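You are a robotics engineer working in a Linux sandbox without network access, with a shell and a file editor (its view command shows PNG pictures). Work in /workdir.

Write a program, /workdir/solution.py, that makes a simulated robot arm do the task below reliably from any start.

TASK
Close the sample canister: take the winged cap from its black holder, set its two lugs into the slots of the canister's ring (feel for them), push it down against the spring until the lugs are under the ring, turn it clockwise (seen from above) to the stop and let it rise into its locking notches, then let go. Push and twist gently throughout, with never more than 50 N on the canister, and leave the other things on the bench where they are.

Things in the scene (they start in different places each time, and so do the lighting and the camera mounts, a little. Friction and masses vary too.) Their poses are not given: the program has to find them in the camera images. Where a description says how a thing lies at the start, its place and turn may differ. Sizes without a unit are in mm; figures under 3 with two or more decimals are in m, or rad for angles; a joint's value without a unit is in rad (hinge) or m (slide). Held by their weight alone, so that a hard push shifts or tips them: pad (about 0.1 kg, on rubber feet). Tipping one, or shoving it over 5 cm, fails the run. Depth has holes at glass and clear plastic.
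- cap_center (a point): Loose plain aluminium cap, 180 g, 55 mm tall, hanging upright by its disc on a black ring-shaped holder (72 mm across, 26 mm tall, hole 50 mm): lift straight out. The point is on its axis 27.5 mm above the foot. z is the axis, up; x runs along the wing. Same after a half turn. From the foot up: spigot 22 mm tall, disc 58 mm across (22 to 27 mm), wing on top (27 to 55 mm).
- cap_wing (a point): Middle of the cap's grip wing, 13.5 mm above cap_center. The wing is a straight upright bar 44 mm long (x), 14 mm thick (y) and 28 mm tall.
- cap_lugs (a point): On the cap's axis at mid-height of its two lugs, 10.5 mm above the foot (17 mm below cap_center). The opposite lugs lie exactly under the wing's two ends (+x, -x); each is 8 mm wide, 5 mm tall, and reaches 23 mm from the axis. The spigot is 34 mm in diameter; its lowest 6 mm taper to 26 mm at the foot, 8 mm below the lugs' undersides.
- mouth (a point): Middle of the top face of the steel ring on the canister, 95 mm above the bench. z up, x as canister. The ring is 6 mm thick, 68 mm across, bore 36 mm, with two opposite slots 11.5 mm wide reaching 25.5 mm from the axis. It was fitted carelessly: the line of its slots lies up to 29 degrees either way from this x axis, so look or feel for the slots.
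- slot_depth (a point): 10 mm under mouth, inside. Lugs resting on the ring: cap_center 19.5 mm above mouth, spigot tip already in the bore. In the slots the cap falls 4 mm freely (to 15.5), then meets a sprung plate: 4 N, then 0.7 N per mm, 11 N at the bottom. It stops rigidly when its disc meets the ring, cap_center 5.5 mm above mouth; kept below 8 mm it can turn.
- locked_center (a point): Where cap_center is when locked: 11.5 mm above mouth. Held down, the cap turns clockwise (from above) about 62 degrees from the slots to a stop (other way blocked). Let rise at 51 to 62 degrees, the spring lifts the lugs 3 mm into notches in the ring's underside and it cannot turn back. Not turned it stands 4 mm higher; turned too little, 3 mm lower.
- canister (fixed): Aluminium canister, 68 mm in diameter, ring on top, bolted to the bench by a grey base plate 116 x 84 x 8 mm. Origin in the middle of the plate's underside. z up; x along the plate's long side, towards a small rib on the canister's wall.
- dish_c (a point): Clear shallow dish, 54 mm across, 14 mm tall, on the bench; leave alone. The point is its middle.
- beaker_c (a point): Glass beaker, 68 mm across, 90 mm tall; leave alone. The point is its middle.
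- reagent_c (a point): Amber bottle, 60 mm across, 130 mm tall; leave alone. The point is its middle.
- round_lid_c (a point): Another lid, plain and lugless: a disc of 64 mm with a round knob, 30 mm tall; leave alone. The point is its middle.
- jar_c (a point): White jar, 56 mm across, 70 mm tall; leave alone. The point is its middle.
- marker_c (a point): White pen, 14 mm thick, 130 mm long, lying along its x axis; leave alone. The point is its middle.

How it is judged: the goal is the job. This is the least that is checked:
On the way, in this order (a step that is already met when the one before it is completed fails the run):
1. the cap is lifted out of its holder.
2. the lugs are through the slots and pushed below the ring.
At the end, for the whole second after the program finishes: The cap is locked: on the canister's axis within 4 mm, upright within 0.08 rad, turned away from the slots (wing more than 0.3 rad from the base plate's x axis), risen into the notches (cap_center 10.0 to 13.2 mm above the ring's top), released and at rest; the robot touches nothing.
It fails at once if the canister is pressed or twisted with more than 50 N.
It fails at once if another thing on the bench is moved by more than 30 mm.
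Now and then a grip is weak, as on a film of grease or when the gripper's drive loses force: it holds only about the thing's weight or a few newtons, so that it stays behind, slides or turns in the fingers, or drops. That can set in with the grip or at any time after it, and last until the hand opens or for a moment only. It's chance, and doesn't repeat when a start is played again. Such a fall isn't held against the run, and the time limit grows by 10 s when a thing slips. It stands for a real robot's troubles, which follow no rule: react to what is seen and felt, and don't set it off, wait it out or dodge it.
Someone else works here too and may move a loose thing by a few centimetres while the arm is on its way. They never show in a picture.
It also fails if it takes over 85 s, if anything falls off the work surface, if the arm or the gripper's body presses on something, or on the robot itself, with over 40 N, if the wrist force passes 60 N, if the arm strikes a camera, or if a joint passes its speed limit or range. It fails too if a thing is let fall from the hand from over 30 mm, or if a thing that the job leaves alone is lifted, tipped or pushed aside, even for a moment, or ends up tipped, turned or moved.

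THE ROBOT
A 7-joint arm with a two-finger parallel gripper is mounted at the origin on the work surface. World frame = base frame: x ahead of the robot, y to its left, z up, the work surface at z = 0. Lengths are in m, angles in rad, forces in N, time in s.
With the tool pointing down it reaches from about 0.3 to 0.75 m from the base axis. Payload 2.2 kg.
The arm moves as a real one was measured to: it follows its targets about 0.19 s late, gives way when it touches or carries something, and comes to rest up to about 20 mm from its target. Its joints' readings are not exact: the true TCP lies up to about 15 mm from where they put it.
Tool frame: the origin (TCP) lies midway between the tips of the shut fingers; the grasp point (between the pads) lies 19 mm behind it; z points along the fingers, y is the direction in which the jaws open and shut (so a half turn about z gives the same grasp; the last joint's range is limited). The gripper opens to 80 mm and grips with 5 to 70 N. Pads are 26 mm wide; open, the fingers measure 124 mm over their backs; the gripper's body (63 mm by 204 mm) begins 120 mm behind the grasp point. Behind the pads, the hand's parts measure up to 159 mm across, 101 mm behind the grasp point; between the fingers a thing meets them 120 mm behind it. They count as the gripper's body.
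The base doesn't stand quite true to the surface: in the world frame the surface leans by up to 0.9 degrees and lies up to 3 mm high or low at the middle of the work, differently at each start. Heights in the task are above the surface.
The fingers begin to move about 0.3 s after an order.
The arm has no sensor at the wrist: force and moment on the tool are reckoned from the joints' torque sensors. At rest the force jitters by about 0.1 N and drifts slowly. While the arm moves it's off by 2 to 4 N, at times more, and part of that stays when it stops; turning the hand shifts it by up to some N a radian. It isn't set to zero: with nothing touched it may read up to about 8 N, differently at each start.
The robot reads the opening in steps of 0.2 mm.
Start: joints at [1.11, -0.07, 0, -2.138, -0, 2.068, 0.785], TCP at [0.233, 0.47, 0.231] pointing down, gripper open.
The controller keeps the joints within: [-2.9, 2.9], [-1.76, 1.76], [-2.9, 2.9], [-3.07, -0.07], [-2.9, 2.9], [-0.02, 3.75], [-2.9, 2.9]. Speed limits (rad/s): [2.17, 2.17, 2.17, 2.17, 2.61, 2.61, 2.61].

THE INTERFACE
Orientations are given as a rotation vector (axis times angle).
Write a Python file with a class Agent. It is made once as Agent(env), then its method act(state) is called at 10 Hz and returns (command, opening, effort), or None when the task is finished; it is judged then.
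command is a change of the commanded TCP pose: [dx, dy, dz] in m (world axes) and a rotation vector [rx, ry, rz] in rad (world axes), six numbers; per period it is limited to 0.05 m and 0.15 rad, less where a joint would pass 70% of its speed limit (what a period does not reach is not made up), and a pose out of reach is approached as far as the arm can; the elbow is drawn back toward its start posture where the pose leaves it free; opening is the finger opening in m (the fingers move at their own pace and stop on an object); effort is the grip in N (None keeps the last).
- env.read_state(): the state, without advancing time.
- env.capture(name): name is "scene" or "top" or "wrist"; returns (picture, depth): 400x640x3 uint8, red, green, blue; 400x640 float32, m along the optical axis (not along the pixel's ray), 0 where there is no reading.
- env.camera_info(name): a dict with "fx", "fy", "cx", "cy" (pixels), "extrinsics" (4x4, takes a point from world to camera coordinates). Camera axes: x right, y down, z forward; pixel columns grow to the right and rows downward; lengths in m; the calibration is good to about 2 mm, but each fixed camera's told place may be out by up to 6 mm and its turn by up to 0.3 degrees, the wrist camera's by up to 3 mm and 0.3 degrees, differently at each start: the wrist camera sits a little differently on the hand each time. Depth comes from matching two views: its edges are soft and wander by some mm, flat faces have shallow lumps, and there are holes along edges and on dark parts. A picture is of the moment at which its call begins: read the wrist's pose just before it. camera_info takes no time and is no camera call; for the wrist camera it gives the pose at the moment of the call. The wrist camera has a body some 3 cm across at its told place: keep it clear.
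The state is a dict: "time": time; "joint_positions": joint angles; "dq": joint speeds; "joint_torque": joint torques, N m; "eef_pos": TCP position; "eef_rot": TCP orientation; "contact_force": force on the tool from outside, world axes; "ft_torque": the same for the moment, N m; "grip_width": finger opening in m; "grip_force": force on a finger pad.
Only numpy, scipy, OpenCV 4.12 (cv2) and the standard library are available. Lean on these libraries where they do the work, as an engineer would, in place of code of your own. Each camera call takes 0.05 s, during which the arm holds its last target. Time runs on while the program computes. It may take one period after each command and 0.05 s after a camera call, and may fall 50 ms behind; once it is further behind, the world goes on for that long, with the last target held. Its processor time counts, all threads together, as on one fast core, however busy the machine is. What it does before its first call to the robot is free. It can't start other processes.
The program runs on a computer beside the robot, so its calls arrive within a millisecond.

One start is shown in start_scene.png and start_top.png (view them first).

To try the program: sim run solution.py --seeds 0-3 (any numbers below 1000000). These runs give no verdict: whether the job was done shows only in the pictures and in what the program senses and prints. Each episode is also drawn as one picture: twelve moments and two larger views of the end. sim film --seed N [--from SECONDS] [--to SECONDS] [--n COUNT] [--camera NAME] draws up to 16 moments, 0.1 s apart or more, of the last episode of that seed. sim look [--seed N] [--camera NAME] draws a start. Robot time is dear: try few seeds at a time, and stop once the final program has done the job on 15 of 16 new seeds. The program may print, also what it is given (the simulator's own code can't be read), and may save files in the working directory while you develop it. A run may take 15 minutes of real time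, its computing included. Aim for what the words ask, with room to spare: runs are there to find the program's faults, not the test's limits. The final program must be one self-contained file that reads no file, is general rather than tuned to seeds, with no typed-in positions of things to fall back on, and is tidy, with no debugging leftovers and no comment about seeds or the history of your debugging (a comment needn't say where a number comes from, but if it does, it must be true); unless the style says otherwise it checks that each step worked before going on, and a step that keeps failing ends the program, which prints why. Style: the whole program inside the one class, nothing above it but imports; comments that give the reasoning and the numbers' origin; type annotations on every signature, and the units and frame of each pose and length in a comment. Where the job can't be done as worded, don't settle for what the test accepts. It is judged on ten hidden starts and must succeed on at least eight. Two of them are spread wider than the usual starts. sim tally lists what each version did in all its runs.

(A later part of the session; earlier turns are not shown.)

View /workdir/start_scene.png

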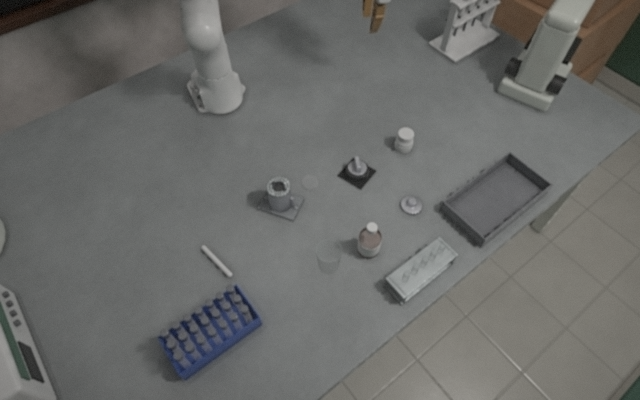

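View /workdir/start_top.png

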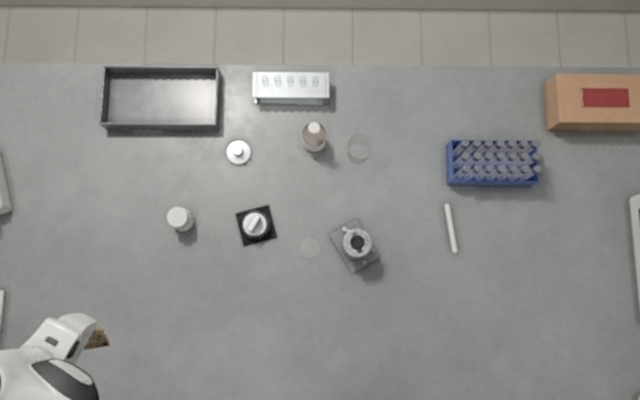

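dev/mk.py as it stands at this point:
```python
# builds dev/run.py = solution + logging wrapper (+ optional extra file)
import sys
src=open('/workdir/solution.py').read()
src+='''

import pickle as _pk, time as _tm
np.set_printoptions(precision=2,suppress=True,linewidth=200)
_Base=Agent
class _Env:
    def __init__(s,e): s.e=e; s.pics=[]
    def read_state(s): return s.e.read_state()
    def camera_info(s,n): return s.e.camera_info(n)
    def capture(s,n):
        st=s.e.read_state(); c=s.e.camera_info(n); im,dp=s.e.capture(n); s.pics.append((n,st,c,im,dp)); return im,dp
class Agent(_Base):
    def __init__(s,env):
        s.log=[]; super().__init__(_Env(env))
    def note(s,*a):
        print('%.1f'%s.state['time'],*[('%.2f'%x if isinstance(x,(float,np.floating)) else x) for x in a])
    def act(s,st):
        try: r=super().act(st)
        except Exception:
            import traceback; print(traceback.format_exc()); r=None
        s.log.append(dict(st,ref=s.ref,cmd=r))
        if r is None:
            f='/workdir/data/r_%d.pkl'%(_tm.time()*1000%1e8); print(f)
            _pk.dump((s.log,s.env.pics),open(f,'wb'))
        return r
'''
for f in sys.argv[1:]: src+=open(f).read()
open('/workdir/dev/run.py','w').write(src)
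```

```bash
cd /workdir; cat > solution.py <<'E'
from collections import deque
from itertools import product
from types import SimpleNamespace
from typing import Any, Callable, Generator, Optional

import cv2
import numpy as np
from numpy.typing import ArrayLike
from scipy.optimize import least_squares
from scipy.spatial.transform import Rotation


class Agent:
    """Closes the canister with its bayonet cap.

    The top camera tells roughly where things are. All fine work is measured with the wrist
    camera: it sees ring, cap and fingers alike, so the errors of the joint readings cancel.
    The job is a loop that looks at how the cap lies and does what is left to do from there,
    which makes the first try, the recovery from a slip and the final check the same code.

    Units are m, rad, N and s. A pose is a 4x4 matrix, in the world frame (as the joint readings
    give it) unless a comment says otherwise. A "height" is above the bench, a "level" is that
    of the cap's origin above the mouth. The frames:
      cap:   origin in the middle of the disc's top face (0.5 mm under cap_center),
             z towards the wing, x along the wing and the lugs
      mouth: origin in the middle of the ring's top face, z up, x along the slots
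      tool:  origin at the TCP, z along the fingers, y across the jaws
    Methods that take time are generators of commands, one for each control period.
    """

    class Retry(Exception):
        """A step failed, and the hand may be opened for a new try."""

    class Abort(Exception):
        """The job cannot go on."""

    Steps = Generator[np.ndarray, None, Any]

    PERIOD = 0.1
    TRIES = 6

    # Sizes from the task's description, m.
    MOUTH_HEIGHT = 0.095
    HOLDER_HEIGHT = 0.026
    WING_HEIGHT = 0.028  # wing's top above the cap's origin
    FOOT_DEPTH = 0.027  # spigot's foot under the cap's origin
    WING_WIDTH = 0.014
    DISC_WIDTH = 0.058
    # Levels, m: the description's figures for cap_center less 0.5 mm.
    ON_RING, ON_SPRING, LOCKED, BOTTOM = 0.019, 0.015, 0.011, 0.005
    # Turns from the slots, rad about the mouth's z (clockwise is negative).
    NOTCH_START, STOP = np.radians(-51), np.radians(-62)

    GRIP_FORCE = 50.0  # N; firm, as the wing is solid and has to pass on the twist
    TOUCH_FORCE = 7.0  # N; clear of the 2 to 4 N by which the reading is off in motion
    PUSH_FORCE = 19.0  # N; the spring's 11 N plus friction and the reading's error
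    STOP_TORQUE = 0.3  # N m over the running friction; 14 N at the lugs' 21 mm radius
    TIP_GAP = 0.005  # m, fingertips above the disc: leaves 23 mm of the wing between the pads

    UP = np.array([0.0, 0.0, 1.0])
    FLIP = np.diag([1.0, -1.0, -1.0, 1.0])  # a pose with z up, times this, is a tool pointing down
    # Which of the six axes (world x, y, z, then turns about them) are trimmed to their target.
    ALL_AXES, NO_AXES, YAW_AXIS = np.ones(6), np.zeros(6), np.eye(6)[5]
    # The last joint is mid-range when the tool's x lies 0.785 rad left of its bearing from the base.
    MID_HEADING = 0.785
    CELL = 0.004  # m, side of a cell in the maps of the bench

    def __init__(self, env: Any) -> None:
        cv2.setNumThreads(1)
        self.env = env
        self.state = env.read_state()
        self.opening = 0.08  # m
        self.target = self.tool()  # pose the tool is meant to have
        self.trail = deque([self.target] * 3, maxlen=3)  # the last targets, oldest first
        self.error = np.zeros(6)  # last following error: m and rad, world axes
        self.force_zero = np.zeros(3)  # N, world axes: the reading with nothing touched
        self.camera_shift = np.zeros(3)  # m, tool frame: wrist camera's true place less its told one
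        self.map_corner = np.array([0.1, -0.7])  # m, world xy; the map covers the arm's reach
        self.skyline = np.zeros((200, 350))  # m, height of what stands in each cell
        self.mouth = np.eye(4)  # pose of the mouth
        self.cap_place = np.zeros(2)  # m, world xy where the cap is expected
        self.grip = np.eye(4)  # pose of the held cap, tool frame
        self.first_grip = np.eye(4)  # the same just after the fingers shut
        self.grip_width: Optional[float] = None  # m, the opening at that moment; None when not holding
        lattice = np.mgrid[-29:30:2, -29:30:2, -27:29:2].reshape(3, -1).T / 1000
        self.cap_body = lattice[self.cap_distance(lattice) < 1e-6][::3]  # points in the cap, cap frame
        self.job = self.run()

    def act(self, state: dict) -> Optional[tuple[np.ndarray, float, float]]:
        self.state = state
        try:
            return next(self.job), self.opening, self.GRIP_FORCE
        except StopIteration:
            print("The cap is locked.")
        except self.Abort as reason:
            print(f"Giving up: {reason}.")
        return None

    # ------------------------------------------------------------------ the job

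    def run(self) -> Steps:
        self.calibrate_camera()
        canister_place = self.survey()
        yield from self.inspect_canister(canister_place)
        for tries_left in range(self.TRIES, -1, -1):
            cap = yield from self.find_cap()
            if self.is_locked(cap):
                return
            if not tries_left:
                raise self.Abort(f"the cap is not locked after {self.TRIES} tries")
            try:
                # The wing can be taken from above until the cap leans by about 30 degrees.
                if self.lean(cap) > 0.5:
                    yield from self.stand_up(cap)
                else:
                    yield from self.close_canister(cap)
            except self.Retry as reason:
                print(f"{self.state['time']:.1f} s: {reason}; looking again.")
            yield from self.let_go()

    def close_canister(self, cap: np.ndarray) -> Steps:
        """Does whatever is left of the job, given the pose of the loose cap."""
        cap = yield from self.take_wing(cap)
        if not self.is_in_slots(cap):
            yield from self.lift(cap)
            yield from self.carry()
            yield from self.enter_slots()
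        yield from self.push_down()
        yield from self.turn_to_stop()
        yield from self.let_rise()

    def inspect_canister(self, place: np.ndarray) -> Steps:
        """Measures the mouth while the hand is empty. place: its rough world xy, m."""
        heading = np.arctan2(place[1], place[0]) + 0.3
        yield from self.travel(self.upright((*place, 0.18), self.UP, heading) @ self.FLIP)
        # Of the two ways round, take the one that leaves the last joint room for the clockwise turn.
        self.mouth = self.facing(self.see_mouth(place), self.MID_HEADING + 0.1)
        # Measure again from near by, with the hand turned as it will be when it brings the cap.
        yield from self.move(self.offset(self.mouth, 0.055) @ self.FLIP)
        turns = []  # rad about the first estimate's z; depth edges wander, so take three pictures
        for _ in range(3):
            yield from self.hold(0.1)
            seen = self.see_mouth(self.mouth[:2, 3])
            turns.append(self.wrap(self.yaw(np.linalg.inv(self.mouth) @ seen), np.pi))
        self.mouth = self.upright(seen[:3, 3], seen[:3, 2], self.yaw(self.mouth) + np.mean(turns))
        self.map_corner += self.mouth[:2, 3] - place  # brings the map in line with the joint readings

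    def find_cap(self) -> Steps:
        """Returns the pose of the loose cap, searching round about if it is not where expected."""
        if np.linalg.norm(self.target[:2, 3] - self.cap_place) < 0.02:
            cap = self.see_cap(self.cap_place, 0.03)
            if cap is not None:
                return cap
        # From 0.17 m the camera sees some 0.15 m all round, except behind the fingers.
        for shift in ((0, 0), (-0.1, 0), (0, 0.15), (0, -0.15), (0.1, 0)):
            place = self.cap_place + shift
            place *= np.clip(np.linalg.norm(place), 0.32, 0.7) / np.linalg.norm(place)
            heading = np.arctan2(place[1], place[0]) + 0.3
            yield from self.travel(self.upright((*place, 0.18), self.UP, heading) @ self.FLIP)
            cap = self.see_cap(place, 0.25)
            if cap is not None:
                self.cap_place = cap[:2, 3]
                return cap
        raise self.Abort("the cap is nowhere to be seen")

    def take_wing(self, cap: np.ndarray) -> Steps:
        """Grips the wing from above. Takes the cap's pose and returns it as measured from near by."""
        # Take it the way round that needs the least turning later, within the last joint's range.
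        heading = np.clip(self.heading(self.mouth) - 0.3, self.MID_HEADING - 0.8, self.MID_HEADING + 0.8)
        self.opening = 0.06
        for _ in range(3):  # someone may move it meanwhile: go on only when two looks agree
            expected = self.facing(cap, heading)
            yield from self.travel(self.offset(expected, 0.05) @ self.FLIP)
            yield from self.settle(0.003)
            cap = self.see_cap(expected[:2, 3], 0.1)
            if cap is None or self.lean(cap) > 0.6:
                raise self.Retry("the cap is no longer where it was seen")
            cap = self.facing(cap, self.heading(expected))
            self.cap_place = cap[:2, 3]
            change = self.difference(cap, expected)
            if np.linalg.norm(change[:3]) < 0.008 and np.linalg.norm(change[3:]) < 0.2:
                break
        else:
            raise self.Retry("the cap does not keep still")
        self.opening = 0.04
        yield from self.reach_in(self.offset(cap, self.TIP_GAP) @ self.FLIP)
        between = self.see_cap_in_hand()
        if between is None or np.abs(between[:2, 3]).max() > 0.007:
            raise self.Retry("the wing is not between the fingers")
        yield from self.shut_on(self.WING_WIDTH)
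        self.update_grip()
        self.first_grip = self.grip
        return cap

    def lift(self, rest: np.ndarray) -> Steps:
        """Lifts the cap straight out of its rest pose, and puts it back if it slides in the fingers."""
        if abs(self.height(rest) - self.HOLDER_HEIGHT - 0.005) < 0.002:
            self.mark_holder(rest[:2, 3])
        # 25 mm to spare under the foot: more than the wing can slide before it leaves the pads.
        top = max(self.MOUTH_HEIGHT, self.tallest(rest, self.mouth)) + self.FOOT_DEPTH + 0.025
        # Slowly until the 22 mm spigot is out, then up to the height for carrying.
        for rise, speed in ((0.035, 0.06), (max(top - self.height(rest), 0.04), 0.2)):
            yield from self.move(self.holding(self.raised(rest, rise)), speed)
            self.update_grip()
            if self.has_slipped():
                yield from self.put_down(rest)
                raise self.Retry("the cap slid in the fingers")

    def carry(self) -> Steps:
        """Brings the cap over the mouth at its present height, then to where the ring shows beside it."""
        level = (np.linalg.inv(self.mouth) @ self.target @ self.grip)[2, 3]
        yield from self.move(self.aim(level), 0.25)
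        if level > 0.06:
            yield from self.move(self.aim(0.052), 0.15)
        yield from self.settle(0.003)

    def enter_slots(self) -> Steps:
        """Lowers the spigot into the bore and the lugs into the slots."""
        for _ in range(3):
            view = self.update_grip()
            ring, match = self.fit_outline(view, self.mouth, self.ring_outline, 0.042, 0.003, False)
            if match > 0.75 and np.linalg.norm(ring[:3, 3] - self.mouth[:3, 3]) < 0.008:
                self.mouth = ring
            # The taper catches the bore from 5 mm off; line up well within that, 6 mm above it.
            yield from self.move(self.aim(self.FOOT_DEPTH + 0.006), 0.04)
            yield from self.settle(0.0015)
            self.force_zero = self.state["contact_force"].copy()
            in_slots = (self.ON_RING + self.ON_SPRING) / 2
            yield from self.press(in_slots - 0.001, self.TOUCH_FORCE)
            self.update_grip()
            if in_slots < self.level() < self.ON_RING + 0.002:
                yield from self.feel_for_slots(in_slots)
            if self.level() < in_slots:
                return
            print(f"{self.state['time']:.1f} s: the cap stopped {self.level() * 1000:.0f} mm above the ring.")
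            yield from self.ease_off()
            if self.has_slipped() and self.level() < self.ON_RING + 0.002:
                raise self.Retry("the cap slid in the fingers")
            yield from self.move(self.aim(0.052), 0.06)
            yield from self.settle(0.003)
        raise self.Abort("the lugs do not go into the slots")

    def feel_for_slots(self, in_slots: float) -> Steps:
        """Rocks the lugs on the ring, ever wider, until the cap sinks below the level in_slots (m)."""
        start, turn = self.target @ self.grip, 0.0
        # 1.5 degrees a period: the lugs have 9 degrees of play in the slots and need time to drop.
        for end in np.radians((8, -8, 20, -20, 0)):
            while abs(end - turn) > 1e-6:
                turn += np.clip(end - turn, -0.026, 0.026)
                yield from self.step(self.holding(self.offset(start, 0, turn)), self.NO_AXES)
                if self.level() < in_slots:
                    self.mouth = self.offset(self.mouth, 0, self.turn())
                    yield from self.step(self.holding(self.offset(start, 0, self.turn_of(start, True))), self.NO_AXES)
                    return

    def push_down(self) -> Steps:
        """Pushes the cap against the spring until its disc meets the ring."""
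        self.update_grip()
        if not self.has_slipped():
            # In the bore the cap itself marks the axis best.
            self.mouth[:2, 3] = (self.tool() @ self.grip)[:2, 3]
            yield from self.press(self.BOTTOM + 0.001, self.PUSH_FORCE)
            yield from self.hold(0.2)
            self.update_grip()
        if self.has_slipped():
            raise self.Retry("the cap slid in the fingers")
        if self.level() > self.BOTTOM + 0.002:  # it turns only within 2.5 mm of the bottom
            raise self.Retry("the cap does not go all the way down")

    def turn_to_stop(self) -> Steps:
        """Turns the cap clockwise, held down, until the stop is felt."""
        level, turn = self.aimed()
        torques = [self.twist()]  # N m
        while turn > self.STOP - 0.25:
            # 23 degrees a second up to the notches, then 7, so that the arm's lag adds little twist.
            turn -= 0.04 if turn > self.NOTCH_START else 0.012
            yield from self.step(self.aim(level, turn), self.NO_AXES)
            if self.twist() - np.median(torques) > self.STOP_TORQUE + 0.2 * (self.turn() > self.NOTCH_START):
                break
            torques.append(self.twist())
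        else:
            raise self.Retry("no stop was felt")
        # Back off into the middle of the notches: a lug left pressing on the stop cannot rise.
        reached = self.turn()
        yield from self.step(self.aim(level, reached + 0.06), self.NO_AXES)
        yield from self.hold(0.2)
        yield from self.hold(0.4, self.YAW_AXIS)
        if reached > self.NOTCH_START - 0.07:
            raise self.Retry("the cap stuck before the stop")

    def let_rise(self) -> Steps:
        """Lets the spring lift the lugs into the notches, pulling with no more than a touch."""
        level, turn = self.aimed()
        while self.level() < self.LOCKED - 0.001 and self.force()[2] > -4.0 and level < 0.03:
            level += 0.002
            yield from self.step(self.aim(level, turn), self.NO_AXES)
        yield from self.hold(0.2)

    def let_go(self) -> Steps:
        """Opens the hand and backs away far enough to see the whole cap."""
        self.cap_place = self.tool()[:2, 3]
        self.grip_width = None
        yield from self.ease_off()
        self.opening = max(self.opening, min(self.state["grip_width"] + 0.035, 0.08))
        for _ in range(15):
            if self.state["grip_width"] > self.opening - 0.008:
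                break
            yield from self.hold(0.1)
        self.opening = max(self.opening, 0.06)
        yield from self.move(self.offset(self.tool(), -0.06), 0.15)
        yield from self.hold(0.2)

    # ------------------------------------------------------------------ a fallen cap

    def stand_up(self, cap: np.ndarray) -> Steps:
        """Turns a fallen cap (pose) towards upright and sets it on a free part of the bench.

        It is held across its disc, which works however it has rolled and is level with its centre
        of mass. The hand leans one way to take it and the other way to set it down, which makes
        up to 75 degrees. A cap lying wing down is therefore first only tipped over to lie wing up.
        """
        place = cap[:2, 3]
        heading = np.arctan2(place[1], place[0]) + 0.3
        yield from self.travel(self.upright((*place, cap[2, 3] + 0.09), self.UP, heading) @ self.FLIP)
        cap = self.see_cap(place, 0.05)
        if cap is None or self.lean(cap) < 0.4:
            raise self.Retry("the cap is no longer as it was seen")
        lean = self.lean(cap)
        swing = lean if lean < 1.3 else min(lean - 1.05, 1.3)  # rad; let go at 60 degrees it settles wing up
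        middle = self.offset(cap, -0.0025)[:3, 3]  # of the disc, world
        towards_wing = self.upright(middle, self.UP, np.arctan2(cap[1, 2], cap[0, 2]))
        # The disc's middle goes 11 mm behind the fingertips, which keeps those off the bench.
        grasps = {(share, side): self.offset(towards_wing @ self.pose(rotvec=(0, share * swing, 0)), -0.011, side)
                  @ self.FLIP for share, side in product((0.5, 0.35, 0.65, 0.2, 0.0), (0, np.pi))}
        costs = {key: self.awkwardness(hand) + 0.02 * abs(key[0] - 0.5) for key, hand in grasps.items()}
        grasp = grasps[min(costs, key=costs.get)]
        self.opening = 0.078
        yield from self.travel(self.offset(grasp, -0.055))
        yield from self.settle(0.003)
        yield from self.reach_in(grasp)
        yield from self.shut_on(self.DISC_WIDTH)
        self.grip = np.linalg.inv(self.tool()) @ cap
        self.grip[:3, 3] -= (0, self.local(self.tool(), middle)[1], 0)  # the jaws centre the disc
        goal = self.resting_place(self.moved(cap, np.r_[0, 0, 0, -swing * towards_wing[:3, 1]]))
        # No part of the cap is over 36 mm from its origin; 14 mm more are to spare.
        top = self.tallest(cap, goal) + 0.05
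        yield from self.move(self.holding(self.raised(cap, max(top - self.height(cap), 0.02))), 0.15)
        yield from self.move(self.holding(self.raised(goal, top - self.height(goal))), 0.2)
        yield from self.put_down(goal)

    def resting_place(self, cap: np.ndarray) -> np.ndarray:
        """A pose near the given one and of the same lean in which the held cap just touches free bench."""
        room = cv2.distanceTransform((self.skyline < 0.005).astype(np.uint8), cv2.DIST_L2, 5) * self.CELL
        places = self.map_corner + (np.argwhere(room > 0.05) + 0.5) * self.CELL  # m, world xy
        radius = np.linalg.norm(places, axis=1)
        places = places[(radius > 0.36) & (radius < 0.62)][::23]
        if not len(places):
            raise self.Abort("there is no free place to set the cap down")
        places = places[np.argsort(np.linalg.norm(places - cap[:2, 3], axis=1))[:12]]
        under_origin = -(self.cap_body @ cap[2, :3]).min()
        goals, costs = [], []
        for place, turn in product(places, np.radians((0, 45, -45, 90, -90))):
            goal = self.moved(cap, np.r_[place - cap[:2, 3], 0, 0, 0, turn])
            goals.append(self.raised(goal, under_origin - self.height(goal)))
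            costs.append(self.awkwardness(self.holding(goals[-1]))
                         + 0.1 * np.linalg.norm(place - cap[:2, 3]) + 0.005 * abs(turn))
        return goals[int(np.argmin(costs))]

    def awkwardness(self, hand: np.ndarray) -> float:
        """By about how much (m) the open hand in this pose comes too near things or the arm's limits."""
        # Half sizes in x and y of fingers, knuckles, body and camera, by distance behind the TCP.
        sections = ((0.013, 0.043, 0.01), (0.013, 0.05, 0.04), (0.013, 0.06, 0.08),
                    (0.03, 0.08, 0.12), (0.032, 0.102, 0.139), (0.08, 0.035, 0.17))
        points = np.array([(i * x, j * y, -back) for x, y, back in sections
                           for i in (-1, 0, 1) for j in (-1, -0.5, 0, 0.5, 1)]) @ hand[:3, :3].T + hand[:3, 3]
        things = cv2.dilate(self.skyline, np.ones((5, 5)))[self.cells(points)]
        heights = (points - self.mouth[:3, 3]) @ self.mouth[:3, 2] + self.MOUTH_HEIGHT
        crowding = np.max((things + 0.01 - heights) * (things > 0.005))
        wrist_radius = np.linalg.norm(self.offset(hand, -0.3)[:2, 3])
        stretch = abs(wrist_radius - 0.5) - 0.2
        last_joint = abs(self.heading(hand) - self.MID_HEADING) - 2.0  # its range is 2.9 rad either way
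        return max(crowding, 0) + max(stretch, 0) + 0.1 * max(last_joint, 0)

    # ------------------------------------------------------------------ gripping and touching

    def reach_in(self, hand: np.ndarray) -> Steps:
        """Moves the open hand slowly to its grasp pose, stopping if the fingers land on something."""
        self.force_zero = self.state["contact_force"].copy()
        for command in self.move(hand, 0.05):
            yield command
            if np.linalg.norm(self.force()) > self.TOUCH_FORCE + 3:
                raise self.Retry("the fingers met something on the way in")
        yield from self.settle(0.0015)

    def shut_on(self, width: float) -> Steps:
        """Shuts the fingers and checks that they hold something of this width (m)."""
        self.force_zero = self.state["contact_force"].copy()
        self.opening = 0.0
        yield from self.hold(0.5)  # they start 0.3 s after the order
        for _ in range(15):
            before = self.state["grip_width"]
            yield from self.hold(0.1)
            if abs(self.state["grip_width"] - before) < 0.0003:
                break
        # The pads give by about 2 mm under the full grip.
        if not -0.005 < self.state["grip_width"] - width < 0.003:
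            raise self.Retry(f"the fingers shut to {self.state['grip_width'] * 1000:.0f} mm")
        self.grip_width = self.state["grip_width"]

    def update_grip(self) -> SimpleNamespace:
        """Measures how the cap sits in the fingers now; returns the view that was used."""
        for _ in range(2):
            view = self.look("wrist")
            grip = self.see_cap_in_hand(view)
            if grip is not None:
                self.grip = grip
                return view
        raise self.Retry("the cap is not seen in the fingers")

    def has_slipped(self) -> bool:
        """Whether the cap has shifted in the fingers by clearly more than the measurement scatters."""
        change = self.difference(self.grip, self.first_grip)
        return bool(np.linalg.norm(change[:3]) > 0.003 or np.linalg.norm(change[3:]) > 0.07)

    def press(self, floor: float, limit: float) -> Steps:
        """Lowers the cap along the mouth's axis until it is at the level floor (m) or meets limit (N)."""
        level, turn = self.aimed()
        # The arm gives about 0.75 N per mm, so 40 mm of aiming too low is more than is ever needed.
        while self.level() > floor and self.force()[2] < limit and level > floor - 0.04:
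            level -= 0.002
            in_the_air = self.level() > self.FOOT_DEPTH - 0.002 and self.force()[2] < 4.0
            yield from self.step(self.aim(level, turn), self.ALL_AXES * in_the_air)

    def put_down(self, rest: np.ndarray) -> Steps:
        """Lowers the held cap onto its rest pose, until the hand feels it land."""
        yield from self.move(self.holding(self.raised(rest, 0.012)), 0.1)
        yield from self.settle(0.002)
        self.force_zero = self.state["contact_force"].copy()
        for rise in np.arange(0.012, -0.012, -0.002):
            yield from self.step(self.holding(self.raised(rest, rise)), self.ALL_AXES * (rise > 0))
            if self.force()[2] > 4.0:
                break

    def ease_off(self) -> Steps:
        """Raises the target until the hand no longer presses, so that nothing jumps when it opens."""
        for _ in range(10):
            if self.force()[2] < 5.0:
                break
            yield from self.step(self.raised(self.target, 0.003), self.NO_AXES)

    def force(self) -> np.ndarray:
        """Force on the tool since it was last zeroed: N, world axes."""
        return self.state["contact_force"] - self.force_zero

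    def twist(self) -> float:
        """Moment that resists a clockwise turn, with the reading's offset still in it: N m."""
        return float(self.state["ft_torque"][2])

    # ------------------------------------------------------------------ the cap and the mouth

    def holding(self, cap: np.ndarray) -> np.ndarray:
        """The tool pose that gives the held cap this pose."""
        return cap @ np.linalg.inv(self.grip)

    def aim(self, level: float, turn: float = 0.0) -> np.ndarray:
        """The tool pose that puts the held cap on the mouth's axis at this level (m) and turn (rad)."""
        return self.holding(self.offset(self.mouth, level, turn))

    def aimed(self) -> tuple[float, float]:
        """The level (m) and turn (rad) that the present target asks of the held cap."""
        cap = np.linalg.inv(self.mouth) @ self.target @ self.grip
        return cap[2, 3], self.yaw(cap)

    def level(self) -> float:
        """The held cap's actual level, m."""
        return (np.linalg.inv(self.mouth) @ self.tool() @ self.grip)[2, 3]

    def turn(self) -> float:
        """The held cap's actual turn from the slots, rad."""
        return self.yaw(np.linalg.inv(self.mouth) @ self.tool() @ self.grip)

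    def height(self, frame: np.ndarray) -> float:
        """Height of a pose's origin above the bench, m."""
        return self.local(self.mouth, frame[:3, 3])[2] + self.MOUTH_HEIGHT

    def lean(self, cap: np.ndarray) -> float:
        """Angle between a pose's z and the bench's normal, rad."""
        return float(np.arccos(np.clip(cap[:3, 2] @ self.mouth[:3, 2], -1, 1)))

    def is_in_slots(self, cap: np.ndarray) -> bool:
        """Whether a cap in this pose has its lugs in the slots or under the ring."""
        x, y, level = self.local(self.mouth, cap[:3, 3])
        return bool(np.hypot(x, y) < 0.01 and 0 < level < self.ON_SPRING + 0.002)

    def is_locked(self, cap: np.ndarray) -> bool:
        """Whether a loose cap in this pose sits in the notches: any other rest is 3 mm or more off."""
        seat = np.linalg.inv(self.mouth) @ cap
        off_notches = self.wrap(self.yaw(seat) - (self.NOTCH_START + self.STOP) / 2, np.pi)
        return bool(self.is_in_slots(cap) and abs(seat[2, 3] - self.LOCKED) < 0.0013
                    and abs(off_notches) < 0.2 and self.lean(cap) < 0.06)

    # ------------------------------------------------------------------ motion

    def step(self, target: np.ndarray, trim: np.ndarray) -> Steps:
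        """One period towards a target pose.

        Friction leaves the arm millimetres off, so a PI term trims the chosen axes. It compares
        the tool with the target of three periods ago, the arm's lag. Axes in contact are left
        untrimmed: there the arm's own give keeps the forces low.
        """
        bound = np.repeat([0.005, 0.025], 3)
        error = np.clip(self.difference(self.trail[0], self.tool()), -bound, bound)
        command = self.difference(target, self.target) + trim * (0.22 * error + 0.7 * (error - self.error))
        self.target, self.error = target, error
        self.trail.append(target)
        yield command
        if self.grip_width is not None:
            change = self.state["grip_width"] - self.grip_width
            if change < -0.005:
                raise self.Retry("the cap left the fingers")
            if change > 0.004:
                raise self.Retry("the cap turned in the fingers")
        if np.linalg.norm(self.force()) > 32.0:  # well short of the 40 to 60 N that do harm
            raise self.Retry("the hand met too much force")

    def hold(self, seconds: float, trim: np.ndarray = NO_AXES) -> Steps:
        for _ in range(round(seconds / self.PERIOD)):
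            yield from self.step(self.target, trim)

    def settle(self, tolerance: float) -> Steps:
        """Trims for up to 1.5 s, until the tool is within tolerance (m; 8 rad per m for turns)."""
        for _ in range(15):
            error = np.abs(self.difference(self.target, self.tool()))
            if error[:3].max() < tolerance and error[3:].max() < 8 * tolerance:
                return
            yield from self.step(self.target, self.ALL_AXES)

    def move(self, goal: np.ndarray, speed: float = 0.35) -> Steps:
        """A smooth straight move to a tool pose, at up to speed (m/s), 1.3 rad/s and 1 m/s^2."""
        start = self.target
        # The turn about the vertical goes the way the last joint allows, not always the shorter way.
        spin = (self.heading(goal) + np.arctan2(goal[1, 3], goal[0, 3])
                - self.heading(start) - np.arctan2(start[1, 3], start[0, 3]))
        about_vertical = np.r_[np.zeros(5), spin]
        change = self.difference(self.moved(goal, -about_vertical), start)
        length, angle = np.linalg.norm(change[:3]), np.hypot(spin, 2 * np.linalg.norm(change[3:]))
        # The cubic ease peaks at 1.5 times the mean speed, and at 6 length / time^2.
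        seconds = max(1.5 * length / speed, 1.5 * angle / 1.3, np.sqrt(6 * length), 0.2)
        times = np.linspace(0, 1, int(np.ceil(seconds / self.PERIOD)) + 1)[1:]
        for u in np.r_[times, 1, 1]:  # two more periods for the arm to catch up
            share = u * u * (3 - 2 * u)
            target = self.moved(self.moved(start, share * change), share * about_vertical)
            # At speed the error is mostly inertia, which must not be trimmed away.
            pace = np.abs(self.difference(target, self.trail[0]))
            slow = (pace < np.repeat([0.01, 0.04], 3)) & (pace[:3].max() < 0.025)
            yield from self.step(target, 1.0 * slow)

    def travel(self, goal: np.ndarray) -> Steps:
        """Takes the empty hand to a pose, over whatever stands in between."""
        if np.linalg.norm(goal[:2, 3] - self.target[:2, 3]) > 0.05:
            safe = self.tallest(self.target, goal) + 0.035  # m, world z: 15 mm of it for the readings' error
            if self.target[2, 3] < safe - 0.005:
                yield from self.move(self.raised(self.target, safe - self.target[2, 3]))
            if goal[2, 3] < safe - 0.005:
                yield from self.move(self.raised(goal, safe - goal[2, 3]))
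        yield from self.move(goal)
        yield from self.hold(0.1)

    # ------------------------------------------------------------------ the map of the bench

    def survey(self) -> np.ndarray:
        """Maps the bench and finds the cap in the top camera; returns the canister's world xy, m."""
        view = self.look("top")
        # Glass gives no depth: put it where its rays meet the bench, as tall as the beaker.
        points = np.where(view.valid[:, None], view.points, view.eye - view.rays * (view.eye[2] / view.rays[:, 2:]))
        height = np.where(view.valid, view.height, 0.09)
        cells = np.ravel_multi_index(self.cells(points), self.skyline.shape)
        radius = np.hypot(*np.mgrid[-17:18, -17:18]) * self.CELL

        def total(weights: np.ndarray) -> np.ndarray:
            """Sum of the pixels' weights in each cell; the border cells collect all that is outside."""
            return np.pad(np.bincount(cells, weights, self.skyline.size).reshape(self.skyline.shape)[1:-1, 1:-1], 1)

        count = total(np.ones(len(cells)))

        def share(flag: np.ndarray, inner: float, outer: float) -> np.ndarray:
            """Share of flagged pixels between these radii (m) round each cell."""
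            kernel = 1.0 * ((radius >= inner) & (radius <= outer))
            return (cv2.filter2D(total(1.0 * (flag & view.valid)), -1, kernel)
                    / np.maximum(cv2.filter2D(count, -1, kernel), kernel.sum()))

        # The canister: a ring at its height that stands alone. The cap: a low bright knob on black.
        scores = {"canister": share(np.abs(height - self.MOUTH_HEIGHT + 0.003) < 0.012, 0.018, 0.032)
                  - 2 * share(height > 0.035, 0.05, 0.064),
                  "cap": share((height > 0.022) & (height < 0.07) & ~view.dark, 0, 0.026)
                  * share(view.dark & (height < 0.035), 0.034, 0.044)}
        places = {}
        for name, score in scores.items():
            if score.max() < 0.2:  # a perfect match scores 1
                raise self.Abort(f"the top camera does not show the {name}")
            places[name] = self.map_corner + (np.array(np.unravel_index(score.argmax(), score.shape)) + 0.5) * self.CELL
        self.cap_place = places["cap"]
        mean_height = total(height) / np.maximum(count, 1)
        mean_height[mean_height > 0.17] = 0  # the arm itself; the tallest thing to pass over is 0.13 m
        self.skyline = cv2.medianBlur(mean_height.astype(np.float32), 3)
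        self.skyline[self.skyline < 0.007] = 0  # lumps in the depth
        self.skyline[self.around(places["canister"], 0.07) & (self.skyline == 0)] = 0.008  # its base plate
        self.skyline[self.around(self.cap_place, 0.04)] = self.HOLDER_HEIGHT
        return places["canister"]

    def mark_holder(self, place: np.ndarray) -> None:
        """Enters the holder and its pad at this world xy (m), in case they were moved since the survey."""
        cover = self.around(place, 0.055)
        self.skyline[cover] = np.maximum(self.skyline[cover], self.HOLDER_HEIGHT)

    def cells(self, points: np.ndarray) -> tuple[np.ndarray, np.ndarray]:
        """Map rows and columns of world points (m)."""
        index = np.floor((points[:, :2] - self.map_corner) / self.CELL).astype(int)
        return tuple(np.clip(index, 0, np.array(self.skyline.shape) - 1).T)

    def around(self, place: np.ndarray, radius: float) -> np.ndarray:
        """Mask of the map cells within radius (m) of a world xy (m)."""
        middles = (np.moveaxis(np.indices(self.skyline.shape), 0, -1) + 0.5) * self.CELL + self.map_corner
        return np.linalg.norm(middles - place, axis=-1) < radius

    def tallest(self, start: np.ndarray, goal: np.ndarray) -> float:
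        """Height (m) of the tallest thing within 50 mm of the line between two poses."""
        widened = cv2.dilate(self.skyline, cv2.getStructuringElement(cv2.MORPH_ELLIPSE, (25, 25)))
        return float(widened[self.cells(np.linspace(start[:3, 3], goal[:3, 3], 60))].max())

    # ------------------------------------------------------------------ vision

    def look(self, name: str) -> SimpleNamespace:
        """Takes a picture. Per pixel: world ray (for unit depth), world point and height, m."""
        self.state = self.env.read_state()
        tool, info = self.tool(), self.env.camera_info(name)
        picture, depth = self.env.capture(name)
        camera = np.linalg.inv(info["extrinsics"])
        if name == "wrist":
            camera[:3, 3] += tool[:3, :3] @ self.camera_shift
        lens = np.array([[info["fx"], 0, info["cx"]], [0, info["fy"], info["cy"]], [0, 0, 1]])
        depth = cv2.medianBlur(depth, 3)  # fills the one-pixel holes
        rows, columns = np.indices(depth.shape).reshape(2, -1)
        rays = np.c_[columns, rows, np.ones(depth.size)] @ (camera[:3, :3] @ np.linalg.inv(lens)).T
        points = camera[:3, 3] + rays * depth.reshape(-1, 1)
        valid = depth.ravel() > 0
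        # The bench fills most of any view: fit its plane in ever narrower bands.
        bench = np.flatnonzero(valid & (np.abs(points[:, 2]) < 0.04))[::31]
        if len(bench) < 100:
            raise self.Abort(f"the {name} camera does not show the bench")
        design, z = np.c_[points[bench, :2], np.ones(len(bench))], points[bench, 2]
        plane = np.array([0, 0, np.median(z)])
        for band in (0.015, 0.006, 0.003, 0.002):
            near = np.abs(z - design @ plane) < band
            plane = np.linalg.lstsq(design[near], z[near], rcond=None)[0]
        normal = np.r_[-plane[:2], 1] / np.linalg.norm(np.r_[plane[:2], 1])
        grey = cv2.cvtColor(picture, cv2.COLOR_RGB2GRAY).ravel()
        return SimpleNamespace(tool=tool, camera=camera, eye=camera[:3, 3], lens=lens, depth=depth, valid=valid,
                               rays=rays, points=points, normal=normal, height=points @ normal - plane[2] * normal[2],
                               dark=grey < 0.55 * np.median(grey[bench]))

    def calibrate_camera(self) -> None:
        """Finds how far the wrist camera sits sideways of its told place, from the open fingers."""
        view = self.look("wrist")
        points = self.local(view.tool, view.points[view.valid])
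        fingers = points[(points[:, 2] > -0.07) & (points[:, 2] < -0.02)]
        pads = fingers[np.abs(fingers[:, 0]) < 0.005]
        middle = np.mean([np.median(pads[side * pads[:, 1] > 0, 1]) for side in (1, -1)])
        front = np.percentile(fingers[:, 0], 90)  # the face towards the camera: half a finger's width
        self.camera_shift = np.clip([0.0125 - front, -middle, 0], -0.004, 0.004)

    def see_mouth(self, place: np.ndarray) -> np.ndarray:
        """Pose of the open mouth near a world xy (m), either way round."""
        for _ in range(3):
            view = self.look("wrist")
            top = view.points[view.valid & (np.abs(view.height - self.MOUTH_HEIGHT) < 0.003)]
            top = top[np.linalg.norm(top[:, :2] - place, axis=1) < 0.065]
            if len(top) > 500:
                guess = self.upright(top.mean(0), view.normal, 0)
                mouth, match = self.fit_outline(view, guess, self.ring_outline, 0.044, 0.003, True)
                if match > 0.75:
                    return mouth
        raise self.Abort("the wrist camera does not show the canister's ring")

    def see_cap(self, place: np.ndarray, reach: float) -> Optional[np.ndarray]:
        """Pose of the loose cap within reach (m) of a world xy (m), however it lies; None if not seen."""
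        view = self.look("wrist")
        smooth = cv2.morphologyEx(view.depth, cv2.MORPH_GRADIENT, np.ones((3, 3))).ravel() < 0.006
        holder = view.dark & (view.height < self.HOLDER_HEIGHT + 0.003)
        keep = view.valid & smooth & ~holder & (view.height > 0.012)
        points, height = view.points[keep], view.height[keep]
        on_axis = np.linalg.norm(self.local(self.mouth, points)[:, :2], axis=1) < 0.039
        keep = ~(on_axis & (height < self.MOUTH_HEIGHT + 0.003)) & (self.local(view.tool, points)[:, 2] > 0.012)
        points, height = points[keep], height[keep]  # now without canister and fingers
        filled = np.zeros(self.skyline.shape, np.uint8)
        filled[self.cells(points)] = 1
        labels = cv2.connectedComponents(filled)[1][self.cells(points)]
        lumps = [labels == label for label in np.flatnonzero(np.bincount(labels) > 600)]
        lumps = [lump for lump in lumps if np.linalg.norm(np.median(points[lump, :2], 0) - place) < reach]
        for lump in lumps:
            cap = self.fit_upright_cap(view, points[lump], height[lump])
            if cap is not None:
                return cap
        fits = [self.fit_leaning_cap(view, points[lump]) for lump in lumps if np.ptp(points[lump], axis=0).max() < 0.12]
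        if fits:
            cap, match = fits[int(np.argmax([match for _, match in fits]))]
            if match > 0.65:
                return cap
        return None

    def fit_upright_cap(self, view: SimpleNamespace, points: np.ndarray, height: np.ndarray) -> Optional[np.ndarray]:
        """Cap pose if these world points (m) with their heights (m) show a wing on a level disc."""
        top = points[height > np.percentile(height, 97) - 0.003]
        if not 0.03 < np.ptp(top[:, :2], axis=0).max() < 0.052:
            return None
        guess = self.upright(np.median(top, 0), view.normal, 0)
        wing, wing_match = self.fit_outline(view, guess, self.wing_outline, 0.033, 0.01, True)
        guess = self.offset(wing, -self.WING_HEIGHT)
        disc, disc_match = self.fit_outline(view, guess, self.disc_outline, 0.036, 0.0025, False)
        fits = min(wing_match, disc_match) > 0.78 and np.linalg.norm(disc[:3, 3] - guess[:3, 3]) < 0.003
        return disc if fits else None

    def fit_leaning_cap(self, view: SimpleNamespace, points: np.ndarray) -> tuple[np.ndarray, float]:
        """The cap pose that best explains these world points (m), and how well: 1 is perfect."""
        points = points[::len(points) // 250 + 1]
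        low, high = np.percentile(points, (1, 99), axis=0)
        # Start from all ways it can lie (it rests at 54 or 128 degrees), centred under the points' top.
        angles = list(product(range(0, 360, 30), (15, 54, 75, 104, 128, 170), range(0, 180, 45)))
        starts = []
        for turn in Rotation.from_euler("ZYZ", angles, degrees=True).as_matrix():
            body = turn @ self.cap_body[::5].T
            start = np.eye(4)
            start[:3, :3] = turn
            start[:3, 3] = np.r_[(low + high - body.min(1) - body.max(1))[:2] / 2, high[2] - body[2].max()]
            starts.append(start)

        def misfit(change: np.ndarray, start: np.ndarray) -> np.ndarray:
            return self.cap_distance(self.local(self.moved(start, change), points))

        def match(cap: np.ndarray) -> float:
            """Share of points on the cap, less a penalty for parts of it that the camera sees through."""
            seen = self.local(view.camera, self.cap_body @ cap[:3, :3].T + cap[:3, 3]) @ view.lens.T
            columns, rows = np.rint(seen[:, :2] / seen[:, 2:]).astype(int).T
            depth = view.depth[np.clip(rows, 0, view.depth.shape[0] - 1), np.clip(columns, 0, view.depth.shape[1] - 1)]
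            on_cap = np.abs(self.cap_distance(self.local(cap, points))) < 0.0015
            return float(on_cap.mean() - 2 * np.mean(depth > seen[:, 2] + 0.005))

        rough = [np.minimum(np.abs(self.cap_distance(self.local(start, points))), 0.008).mean() for start in starts]
        fits = []
        for start in (starts[i] for i in np.argsort(rough)[:8]):
            change = least_squares(misfit, np.zeros(6), args=(start,), loss="cauchy", f_scale=0.002,
                                   x_scale=np.repeat([0.001, 0.04], 3), ftol=1e-3, max_nfev=20).x
            fits.append(self.moved(start, change))
        best = max(fits, key=match)
        return best, match(best)

    def see_cap_in_hand(self, view: Optional[SimpleNamespace] = None) -> Optional[np.ndarray]:
        """Pose of the cap between the fingers, tool frame; None if it is not there.

        The pads set its turn. The wing's top, seen between them, gives its depth and its
        pitch, and the front half of the disc's rim gives its axis.
        """
        view = view or self.look("wrist")
        points = self.local(view.tool, view.points[view.valid])
        strip = points[(np.abs(points[:, 1]) < 0.003) & (np.abs(points[:, 0]) < 0.014) & (np.abs(points[:, 2] + 0.015) < 0.025)]
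        if len(strip) < 150:
            return None
        line = cv2.fitLine(strip[:, [0, 2]].astype(np.float32), cv2.DIST_L1, 0, 1e-4, 1e-3).ravel()
        pitch = self.wrap(np.arctan2(line[1], line[0]), np.pi)
        wing = self.pose((0, 0, line[3] - line[2] * np.tan(pitch)), (0, -pitch, 0)) @ self.FLIP
        guess = view.tool @ self.offset(wing, -self.WING_HEIGHT)
        disc, match = self.fit_outline(view, guess, self.disc_outline, 0.038, 0.0025, False)
        return np.linalg.inv(view.tool) @ disc if match > 0.6 else None

    def fit_outline(self, view: SimpleNamespace, guess: np.ndarray, outline: Callable[[np.ndarray], np.ndarray],
                    reach: float, band: float, may_turn: bool) -> tuple[np.ndarray, float]:
        """Fits the outline of a flat face that lies about in the xy plane of the pose guess.

        Each ray that crosses the plane within reach (m) either ends within band (m) of it, on the
        face, or passes on. Rays that end before it tell nothing and are left out, so the face may
        be partly hidden. Returns the face's pose and the overlap of outline and picture (0 to 1).
        """
        eye, rays = self.local(guess, view.eye), view.rays @ guess[:3, :3]
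        rise = eye[2] + rays[:, 2] * view.depth.ravel()
        in_front = (view.valid & (rise > band + 0.004)).reshape(view.depth.shape).astype(np.uint8)
        hidden = cv2.dilate(in_front, np.ones((9, 9))).ravel() > 0  # with its soft edge
        crossing = eye[:2] - rays[:, :2] * (eye[2] / rays[:, 2:])
        keep = np.flatnonzero((np.einsum("ij,ij->i", crossing, crossing) < reach ** 2) & ~hidden)[::3]
        on_face = (view.valid & (rise > -band))[keep]
        if on_face.sum() < 50:
            return guess, 0.0
        lift = np.median(rise[keep][on_face])
        crossing = eye[:2] - rays[keep, :2] * ((eye[2] - lift) / rays[keep, 2:])

        def misfit(shift: ArrayLike, blur: float) -> np.ndarray:
            """shift: x, y (m) and turn (rad) in the guess's frame; blur: width of the soft edge, m."""
            cos, sin = np.cos(shift[2] * may_turn), np.sin(shift[2] * may_turn)
            distance = outline((crossing - shift[:2]) @ np.array([[cos, -sin], [sin, cos]]))
            return 0.5 - 0.5 * np.tanh(distance / blur) - on_face

        turns = np.radians(np.arange(-90, 90, 10)) if may_turn else [0.0]
        shift = np.array([0, 0, turns[np.argmin([np.sum(misfit((0, 0, turn), 0.002) ** 2) for turn in turns])]])
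        for blur in (0.003, 0.001):
            shift = least_squares(misfit, shift, args=(blur,), x_scale=[0.001, 0.001, 0.05], ftol=1e-4, max_nfev=12).x
        inside = misfit(shift, 0.001) + on_face > 0.5
        face = guess @ self.pose((*shift[:2], lift), (0, 0, shift[2] * may_turn))
        return face, np.sum(inside & on_face) / np.sum(inside | on_face)

    # ------------------------------------------------------------------ shapes
    # Signed distances (m, negative inside) of points in the part's own frame; sizes as described.

    @staticmethod
    def ring_outline(points: np.ndarray) -> np.ndarray:
        radius = np.hypot(points[:, 0], points[:, 1])
        slots = np.maximum(radius - 0.0255, np.abs(points[:, 1]) - 0.00575)
        return np.maximum(radius - 0.034, -np.minimum(radius - 0.018, slots))

    @staticmethod
    def wing_outline(points: np.ndarray) -> np.ndarray:
        return np.maximum(np.abs(points[:, 0]) - 0.022, np.abs(points[:, 1]) - 0.007)

    @staticmethod
    def disc_outline(points: np.ndarray) -> np.ndarray:
        return np.hypot(points[:, 0], points[:, 1]) - 0.029

    def cap_distance(self, points: np.ndarray) -> np.ndarray:
        x, y, z = points.T
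        spigot = np.hypot(x, y) - np.interp(z, (-0.027, -0.021), (0.013, 0.017))
        lugs = np.maximum(np.abs(x) - 0.023, np.abs(y) - 0.004)
        parts = ((self.wing_outline(points), -0.002, 0.028), (self.disc_outline(points), -0.005, 0.0),
                 (spigot, -0.027, -0.003), (lugs, -0.019, -0.014))  # outline, bottom, top
        return np.min([np.maximum(side, np.maximum(bottom - z, z - top)) for side, bottom, top in parts], axis=0)

    # ------------------------------------------------------------------ poses

    def tool(self) -> np.ndarray:
        return self.pose(self.state["eef_pos"], self.state["eef_rot"])

    @staticmethod
    def pose(position: ArrayLike = (0, 0, 0), rotvec: ArrayLike = (0, 0, 0)) -> np.ndarray:
        frame = np.eye(4)
        frame[:3, :3] = Rotation.from_rotvec(np.array(rotvec, float)).as_matrix()
        frame[:3, 3] = position
        return frame

    def upright(self, position: ArrayLike, normal: np.ndarray, yaw: float) -> np.ndarray:
        """A pose with z along a nearly vertical normal and x at yaw (rad) from the world's x."""
        return self.offset(self.pose(position, np.cross(self.UP, normal)), 0, yaw)

    def offset(self, frame: np.ndarray, along: float, turn: float = 0.0) -> np.ndarray:
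        """A pose shifted along (m) and turned about (rad) its own z."""
        return frame @ self.pose((0, 0, along), (0, 0, turn))

    def raised(self, frame: np.ndarray, rise: float) -> np.ndarray:
        """A pose shifted by rise (m) along the world's z."""
        return self.pose((0, 0, rise)) @ frame

    def moved(self, frame: np.ndarray, change: np.ndarray) -> np.ndarray:
        """A pose shifted (m) and turned about its origin (rotation vector, rad), in world axes."""
        result = self.pose(frame[:3, 3] + change[:3], change[3:])
        result[:3, :3] = result[:3, :3] @ frame[:3, :3]
        return result

    @staticmethod
    def difference(goal: np.ndarray, start: np.ndarray) -> np.ndarray:
        """The change for which moved(start, change) is goal."""
        return np.r_[goal[:3, 3] - start[:3, 3], Rotation.from_matrix(goal[:3, :3] @ start[:3, :3].T).as_rotvec()]

    @staticmethod
    def local(frame: np.ndarray, points: np.ndarray) -> np.ndarray:
        """World points (m) in a pose's own frame."""
        return (points - frame[:3, 3]) @ frame[:3, :3]

    @staticmethod
    def yaw(frame: np.ndarray) -> float:
        return float(np.arctan2(frame[1, 0], frame[0, 0]))

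    @staticmethod
    def wrap(angle: float, period: float = 2 * np.pi) -> float:
        return (angle + period / 2) % period - period / 2

    def heading(self, frame: np.ndarray) -> float:
        """Angle (rad) from a pose's bearing from the base to its x: it stands for the last joint's angle."""
        return self.MID_HEADING + self.wrap(self.yaw(frame) - np.arctan2(frame[1, 3], frame[0, 3]) - self.MID_HEADING)

    def facing(self, frame: np.ndarray, heading: float) -> np.ndarray:
        """A pose or its half turn about z, whichever is nearer to this heading (rad)."""
        return self.offset(frame, 0, np.pi * (abs(self.wrap(self.heading(frame) - heading)) > np.pi / 2))
E
python3 - <<'E'
s=open('/workdir/solution.py').read()
old=s[s.index("        start, turn = self.target @ self.grip, 0.0\n"):s.index("    def push_down")]
new='''        level, turn = self.aimed()
        # 1.5 degrees a period: the lugs have 9 degrees of play in the slots and need time to drop.
        for end in np.radians((8, -8, 20, -20, 0)):
            while abs(end - turn) > 1e-6:
                turn += np.clip(end - turn, -0.026, 0.026)
                yield from self.step(self.aim(level, turn), self.NO_AXES)
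                if self.level() < in_slots:
                    self.mouth = self.offset(self.mouth, 0, self.turn())  # here are the slots
                    yield from self.step(self.aim(level), self.NO_AXES)
                    return

'''
s=s.replace(old,new)
s=s.replace('''        cap = yield from self.take_wing(cap)
        if not self.is_in_slots(cap):
''','''        cap = yield from self.take_wing(cap)
        if self.is_in_slots(cap):
            # The wing may have been taken the other way round than before.
            self.mouth = self.facing(self.mouth, self.heading(cap) - self.STOP / 2)
        else:
''')
s=s.replace('''        heading = np.clip(self.heading(self.mouth) - 0.3, self.MID_HEADING - 0.8, self.MID_HEADING + 0.8)
''','''        heading = self.heading(self.mouth) + self.STOP / 2
        if not self.is_in_slots(cap):
            heading = np.clip(self.heading(self.mouth), self.MID_HEADING - 0.8, self.MID_HEADING + 0.8)
''')
s=s.replace('''        if self.is_in_slots(cap):
            # The wing may have been taken the other way round than before.
            self.mouth = self.facing(self.mouth, self.heading(cap) - self.STOP / 2)
        else:
''','''        if not self.is_in_slots(cap):
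''')
open('/workdir/solution.py','w').write(s)
E
cat > dev/mk.py <<'E'
# builds dev/run.py = solution + logging wrapper (+ optional extra files)
import sys
src=open('/workdir/solution.py').read()
src+='''

import pickle as _pk, time as _tm, inspect as _in
np.set_printoptions(precision=1,suppress=True,linewidth=200)
_Base=Agent
class _Env:
    def __init__(s,e): s.e=e; s.pics=[]
    def read_state(s): return s.e.read_state()
    def camera_info(s,n): return s.e.camera_info(n)
    def capture(s,n):
        st=s.e.read_state(); c=s.e.camera_info(n); im,dp=s.e.capture(n); s.pics.append((n,st,c,im,dp)); return im,dp
class Agent(_Base):
    phase=''
    def __init__(s,env):
        s.log=[]; s.ms=[]; super().__init__(_Env(env))
    def note(s,*a):
        print('%.1f'%s.state['time'],*[('%.2f'%x if isinstance(x,(float,np.floating)) else x) for x in a])
    def calibrate_camera(s):
        super().calibrate_camera(); s.note('shift',s.camera_shift*1e3)
    def fit_outline(s,*a):
        r=super().fit_outline(*a); s.ms.append(int(r[1]*100)); return r
    def fit_leaning_cap(s,*a):
        r=super().fit_leaning_cap(*a); s.ms.append('L%d'%(r[1]*100)); return r
    def see_cap(s,*a):
        r=super().see_cap(*a)
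        s.note(' see_cap #%d'%(len(s.env.pics)-1),*(() if r is None else (r[:3,3]*1e3,'h',s.height(r)*1e3,'lean',np.degrees(s.lean(r)),'turn',np.degrees(s.wrap(s.yaw(r)-s.yaw(s.mouth),np.pi)))),s.ms[-4:]); s.ms=[]; return r
    def act(s,st):
        try: r=super().act(st)
        except Exception:
            import traceback; print(traceback.format_exc()); r=None
        s.log.append(dict(st,ref=s.target,cmd=r,phase=s.phase,level=s.level(),turn=s.turn(),f=s.force(),mouth=s.mouth.copy(),grip=s.grip.copy()))
        if r is None:
            f='/workdir/data/r_%d.pkl'%(_tm.time()*1000%1e8); print(f)
            _pk.dump((s.log,s.env.pics),open(f,'wb'))
        return r
def _w(n):
    g=getattr(_Base,n)
    def f(s,*a):
        s.phase=n; i=len(s.log)
        r=yield from g(s,*a)
        L=s.log[i:] or s.log[-1:]
        if n=='inspect_canister': s.note(n,s.mouth[:3,3]*1e3,np.degrees(s.yaw(s.mouth)),s.ms)
        else: s.note(n,'lv',s.level()*1e3,'turn',np.degrees(s.turn()),'grip',s.grip[:3,3]*1e3,'%.1f'%np.degrees(s.grip[0,2]),'F',s.force(),'Tz %.2f..%.2f'%(min(l['ft_torque'][2] for l in L),max(l['ft_torque'][2] for l in L)),s.ms)
        s.ms=[]
        return r
    setattr(Agent,n,f)
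for _n in 'inspect_canister take_wing lift carry enter_slots feel_for_slots push_down turn_to_stop let_rise stand_up'.split(): _w(_n)
'''
for f in sys.argv[1:]: src+=open(f).read()
open('/workdir/dev/run.py','w').write(src)
E
python3 dev/mk.py; sim run dev/run.py --seeds 2-4
```

```text
seed 2: ran (32.65 s)
  peaks (forces smoothed over 0.04 s; joint_speed as a share of its limit): {'wrist_N': 18.98, 'joint_speed': 0.47}
  printed:
    0.0 shift [ 2.9 -0.2  0. ]
    4.0 inspect_canister [485.5 161.3 101.1] -18.84 [90, 88, 89, 88]
    5.6  see_cap #6 [586.1 -87.3  36.1] h 27.40 lean 0.69 turn 15.31 [90, 95]
    6.8  see_cap #7 [585.9 -84.5  35.9] h 27.20 lean 0.66 turn 15.74 [95, 97]
    9.8 take_wing lv -67.67 turn 15.75 grip [-0.6 -0.3  5.9] 0.3 F [-1.   0.1  2.5] Tz -0.20..0.05 [97, 96]
    11.9 lift lv 47.65 turn 15.81 grip [-1.4 -0.   5.9] 0.1 F [ 0.7  0.2 -0.9] Tz -0.15..0.04 [92, 91]
    14.0 carry lv 51.16 turn 0.02 grip [-1.4 -0.   5.9] 0.1 F [ 0.9  0.3 -3.7] Tz -0.15..0.06 []
    17.4 s: the cap stopped 21 mm above the ring.
    21.6 enter_slots lv 15.12 turn 0.02 grip [-1.1  0.   5.7] 0.9 F [-0.5  0.7  4.9] Tz -0.19..0.07 [91, 89, 93, 90, 89, 95]
    23.1 push_down lv 5.23 turn -0.02 grip [-0.4  0.1  5.8] 0.8 F [-3.6 -1.7 15.4] Tz -0.08..0.01 [95, 94]
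    28.0 turn_to_stop lv 5.83 turn -59.94 grip [-0.4  0.1  5.8] 0.8 F [-2.8 -0.5 14.6] Tz -0.02..0.70 []
    29.6 let_rise lv 10.80 turn -59.94 grip [-0.4  0.1  5.8] 0.8 F [-2.3 -1.   4.7] Tz 0.06..0.15 []
    31.3  see_cap #18 [486.5 160.8 112.6] h 106.37 lean 0.09 turn -59.50 [93, 91]
    The cap is locked.
    /workdir/data/r_19697536.pkl
seed 3: ran (32.35 s)
  peaks (forces smoothed over 0.04 s; joint_speed as a share of its limit): {'wrist_N': 15.52, 'joint_speed': 0.42}
  printed:
    0.0 shift [0.5 0.1 0. ]
    4.3 inspect_canister [ 435.7 -142.3   96.2] 9.86 [86, 89, 89, 90]
    6.0  see_cap #6 [591.2  77.2  37.4] h 34.50 lean 0.40 turn -29.60 [91, 93]
    7.3  see_cap #7 [590.2  79.7  37.3] h 34.47 lean 0.53 turn -30.03 [93, 96]
    9.8 take_wing lv -60.21 turn -29.96 grip [-0.9 -0.4  5.5] 1.2 F [-0.8 -0.1  1.4] Tz -0.09..0.04 [96, 95]
    11.9 lift lv 48.55 turn -30.25 grip [-2.2 -0.3  5.6] 1.1 F [ 0.7 -0.3 -2. ] Tz -0.04..0.06 [91, 90]
    14.0 carry lv 52.01 turn -1.34 grip [-2.2 -0.3  5.6] 1.1 F [ 0.3  0.5 -0.7] Tz -0.05..0.04 []
    17.1 s: the cap stopped 22 mm above the ring.
    21.1 enter_slots lv 14.93 turn -0.05 grip [-1.7 -0.5  5.6] 1.0 F [-1.6 -0.4  3.4] Tz -0.12..0.04 [92, 87, 91, 91, 93, 93]
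    22.4 push_down lv 5.50 turn -0.07 grip [-1.4 -0.5  5.6] 1.2 F [-4.7  0.5 14.7] Tz -0.05..0.01 [93, 94]
    27.6 turn_to_stop lv 5.50 turn -59.31 grip [-1.4 -0.5  5.6] 1.2 F [-5.1 -0.2 12.5] Tz -0.20..0.61 []
    29.3 let_rise lv 11.16 turn -59.29 grip [-1.4 -0.5  5.6] 1.2 F [-2.3 -1.4 -2.9] Tz -0.24..-0.02 []
    31.0  see_cap #18 [ 436.1 -143.   107.9] h 106.44 lean 0.13 turn -59.44 [95, 93]
    The cap is locked.
    /workdir/data/r_19695808.pkl
seed 4: ran (30.35 s)
  peaks (forces smoothed over 0.04 s; joint_speed as a share of its limit): {'wrist_N': 18.57, 'joint_speed': 0.45}
  printed:
    0.0 shift [-0.1  0.3  0. ]
    4.0 inspect_canister [582.2 223.5 101.8] -11.84 [89, 89, 90, 90]
    6.4  see_cap #6 [ 559.2 -265.1   39.5] h 26.81 lean 1.12 turn 11.50 [93, 92]
    7.5  see_cap #7 [ 560.2 -263.1   39.6] h 26.92 lean 1.10 turn 11.35 [93, 96]
    10.8 take_wing lv -67.98 turn 11.42 grip [ 0.3 -0.3  5.2] 0.3 F [-0.7  0.9  1.9] Tz -0.25..-0.09 [96, 95]
    12.9 lift lv 47.92 turn 11.41 grip [-0.6 -0.2  5.1] 0.6 F [-1.   0.9 -2.6] Tz -0.23..-0.14 [95, 92]
    16.3 carry lv 53.21 turn 0.03 grip [-0.6 -0.2  5.1] 0.6 F [-2.3  0.7 -3.9] Tz -0.24..-0.07 []
    18.6 enter_slots lv 15.56 turn -0.51 grip [-0.1 -0.3  5.2] 0.6 F [ 0.1 -1.2  0. ] Tz -0.28..-0.09 [93, 88, 95]
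    20.4 push_down lv 5.21 turn -0.51 grip [ 0.1 -0.3  5.2] 0.5 F [-3.6 -0.9 13.7] Tz -0.26..-0.12 [95, 95]
    25.6 turn_to_stop lv 5.81 turn -60.41 grip [ 0.1 -0.3  5.2] 0.5 F [ 1.2 -1.3 13.7] Tz -0.25..0.32 []
    27.2 let_rise lv 11.12 turn -60.26 grip [ 0.1 -0.3  5.2] 0.5 F [ 0.5 -0.3  3.8] Tz -0.25..-0.19 []
    29.0  see_cap #16 [584.  223.5 113.3] h 106.64 lean 0.14 turn -60.61 [93, 91]
    The cap is locked.
    /workdir/data/r_19692886.pkl
seed 2 drawn, picture: /workdir/pics/film_7_2.png
seed 3 drawn, picture: /workdir/pics/film_7_3.png
seed 4 drawn, picture: /workdir/pics/film_7_4.png
3 run
```

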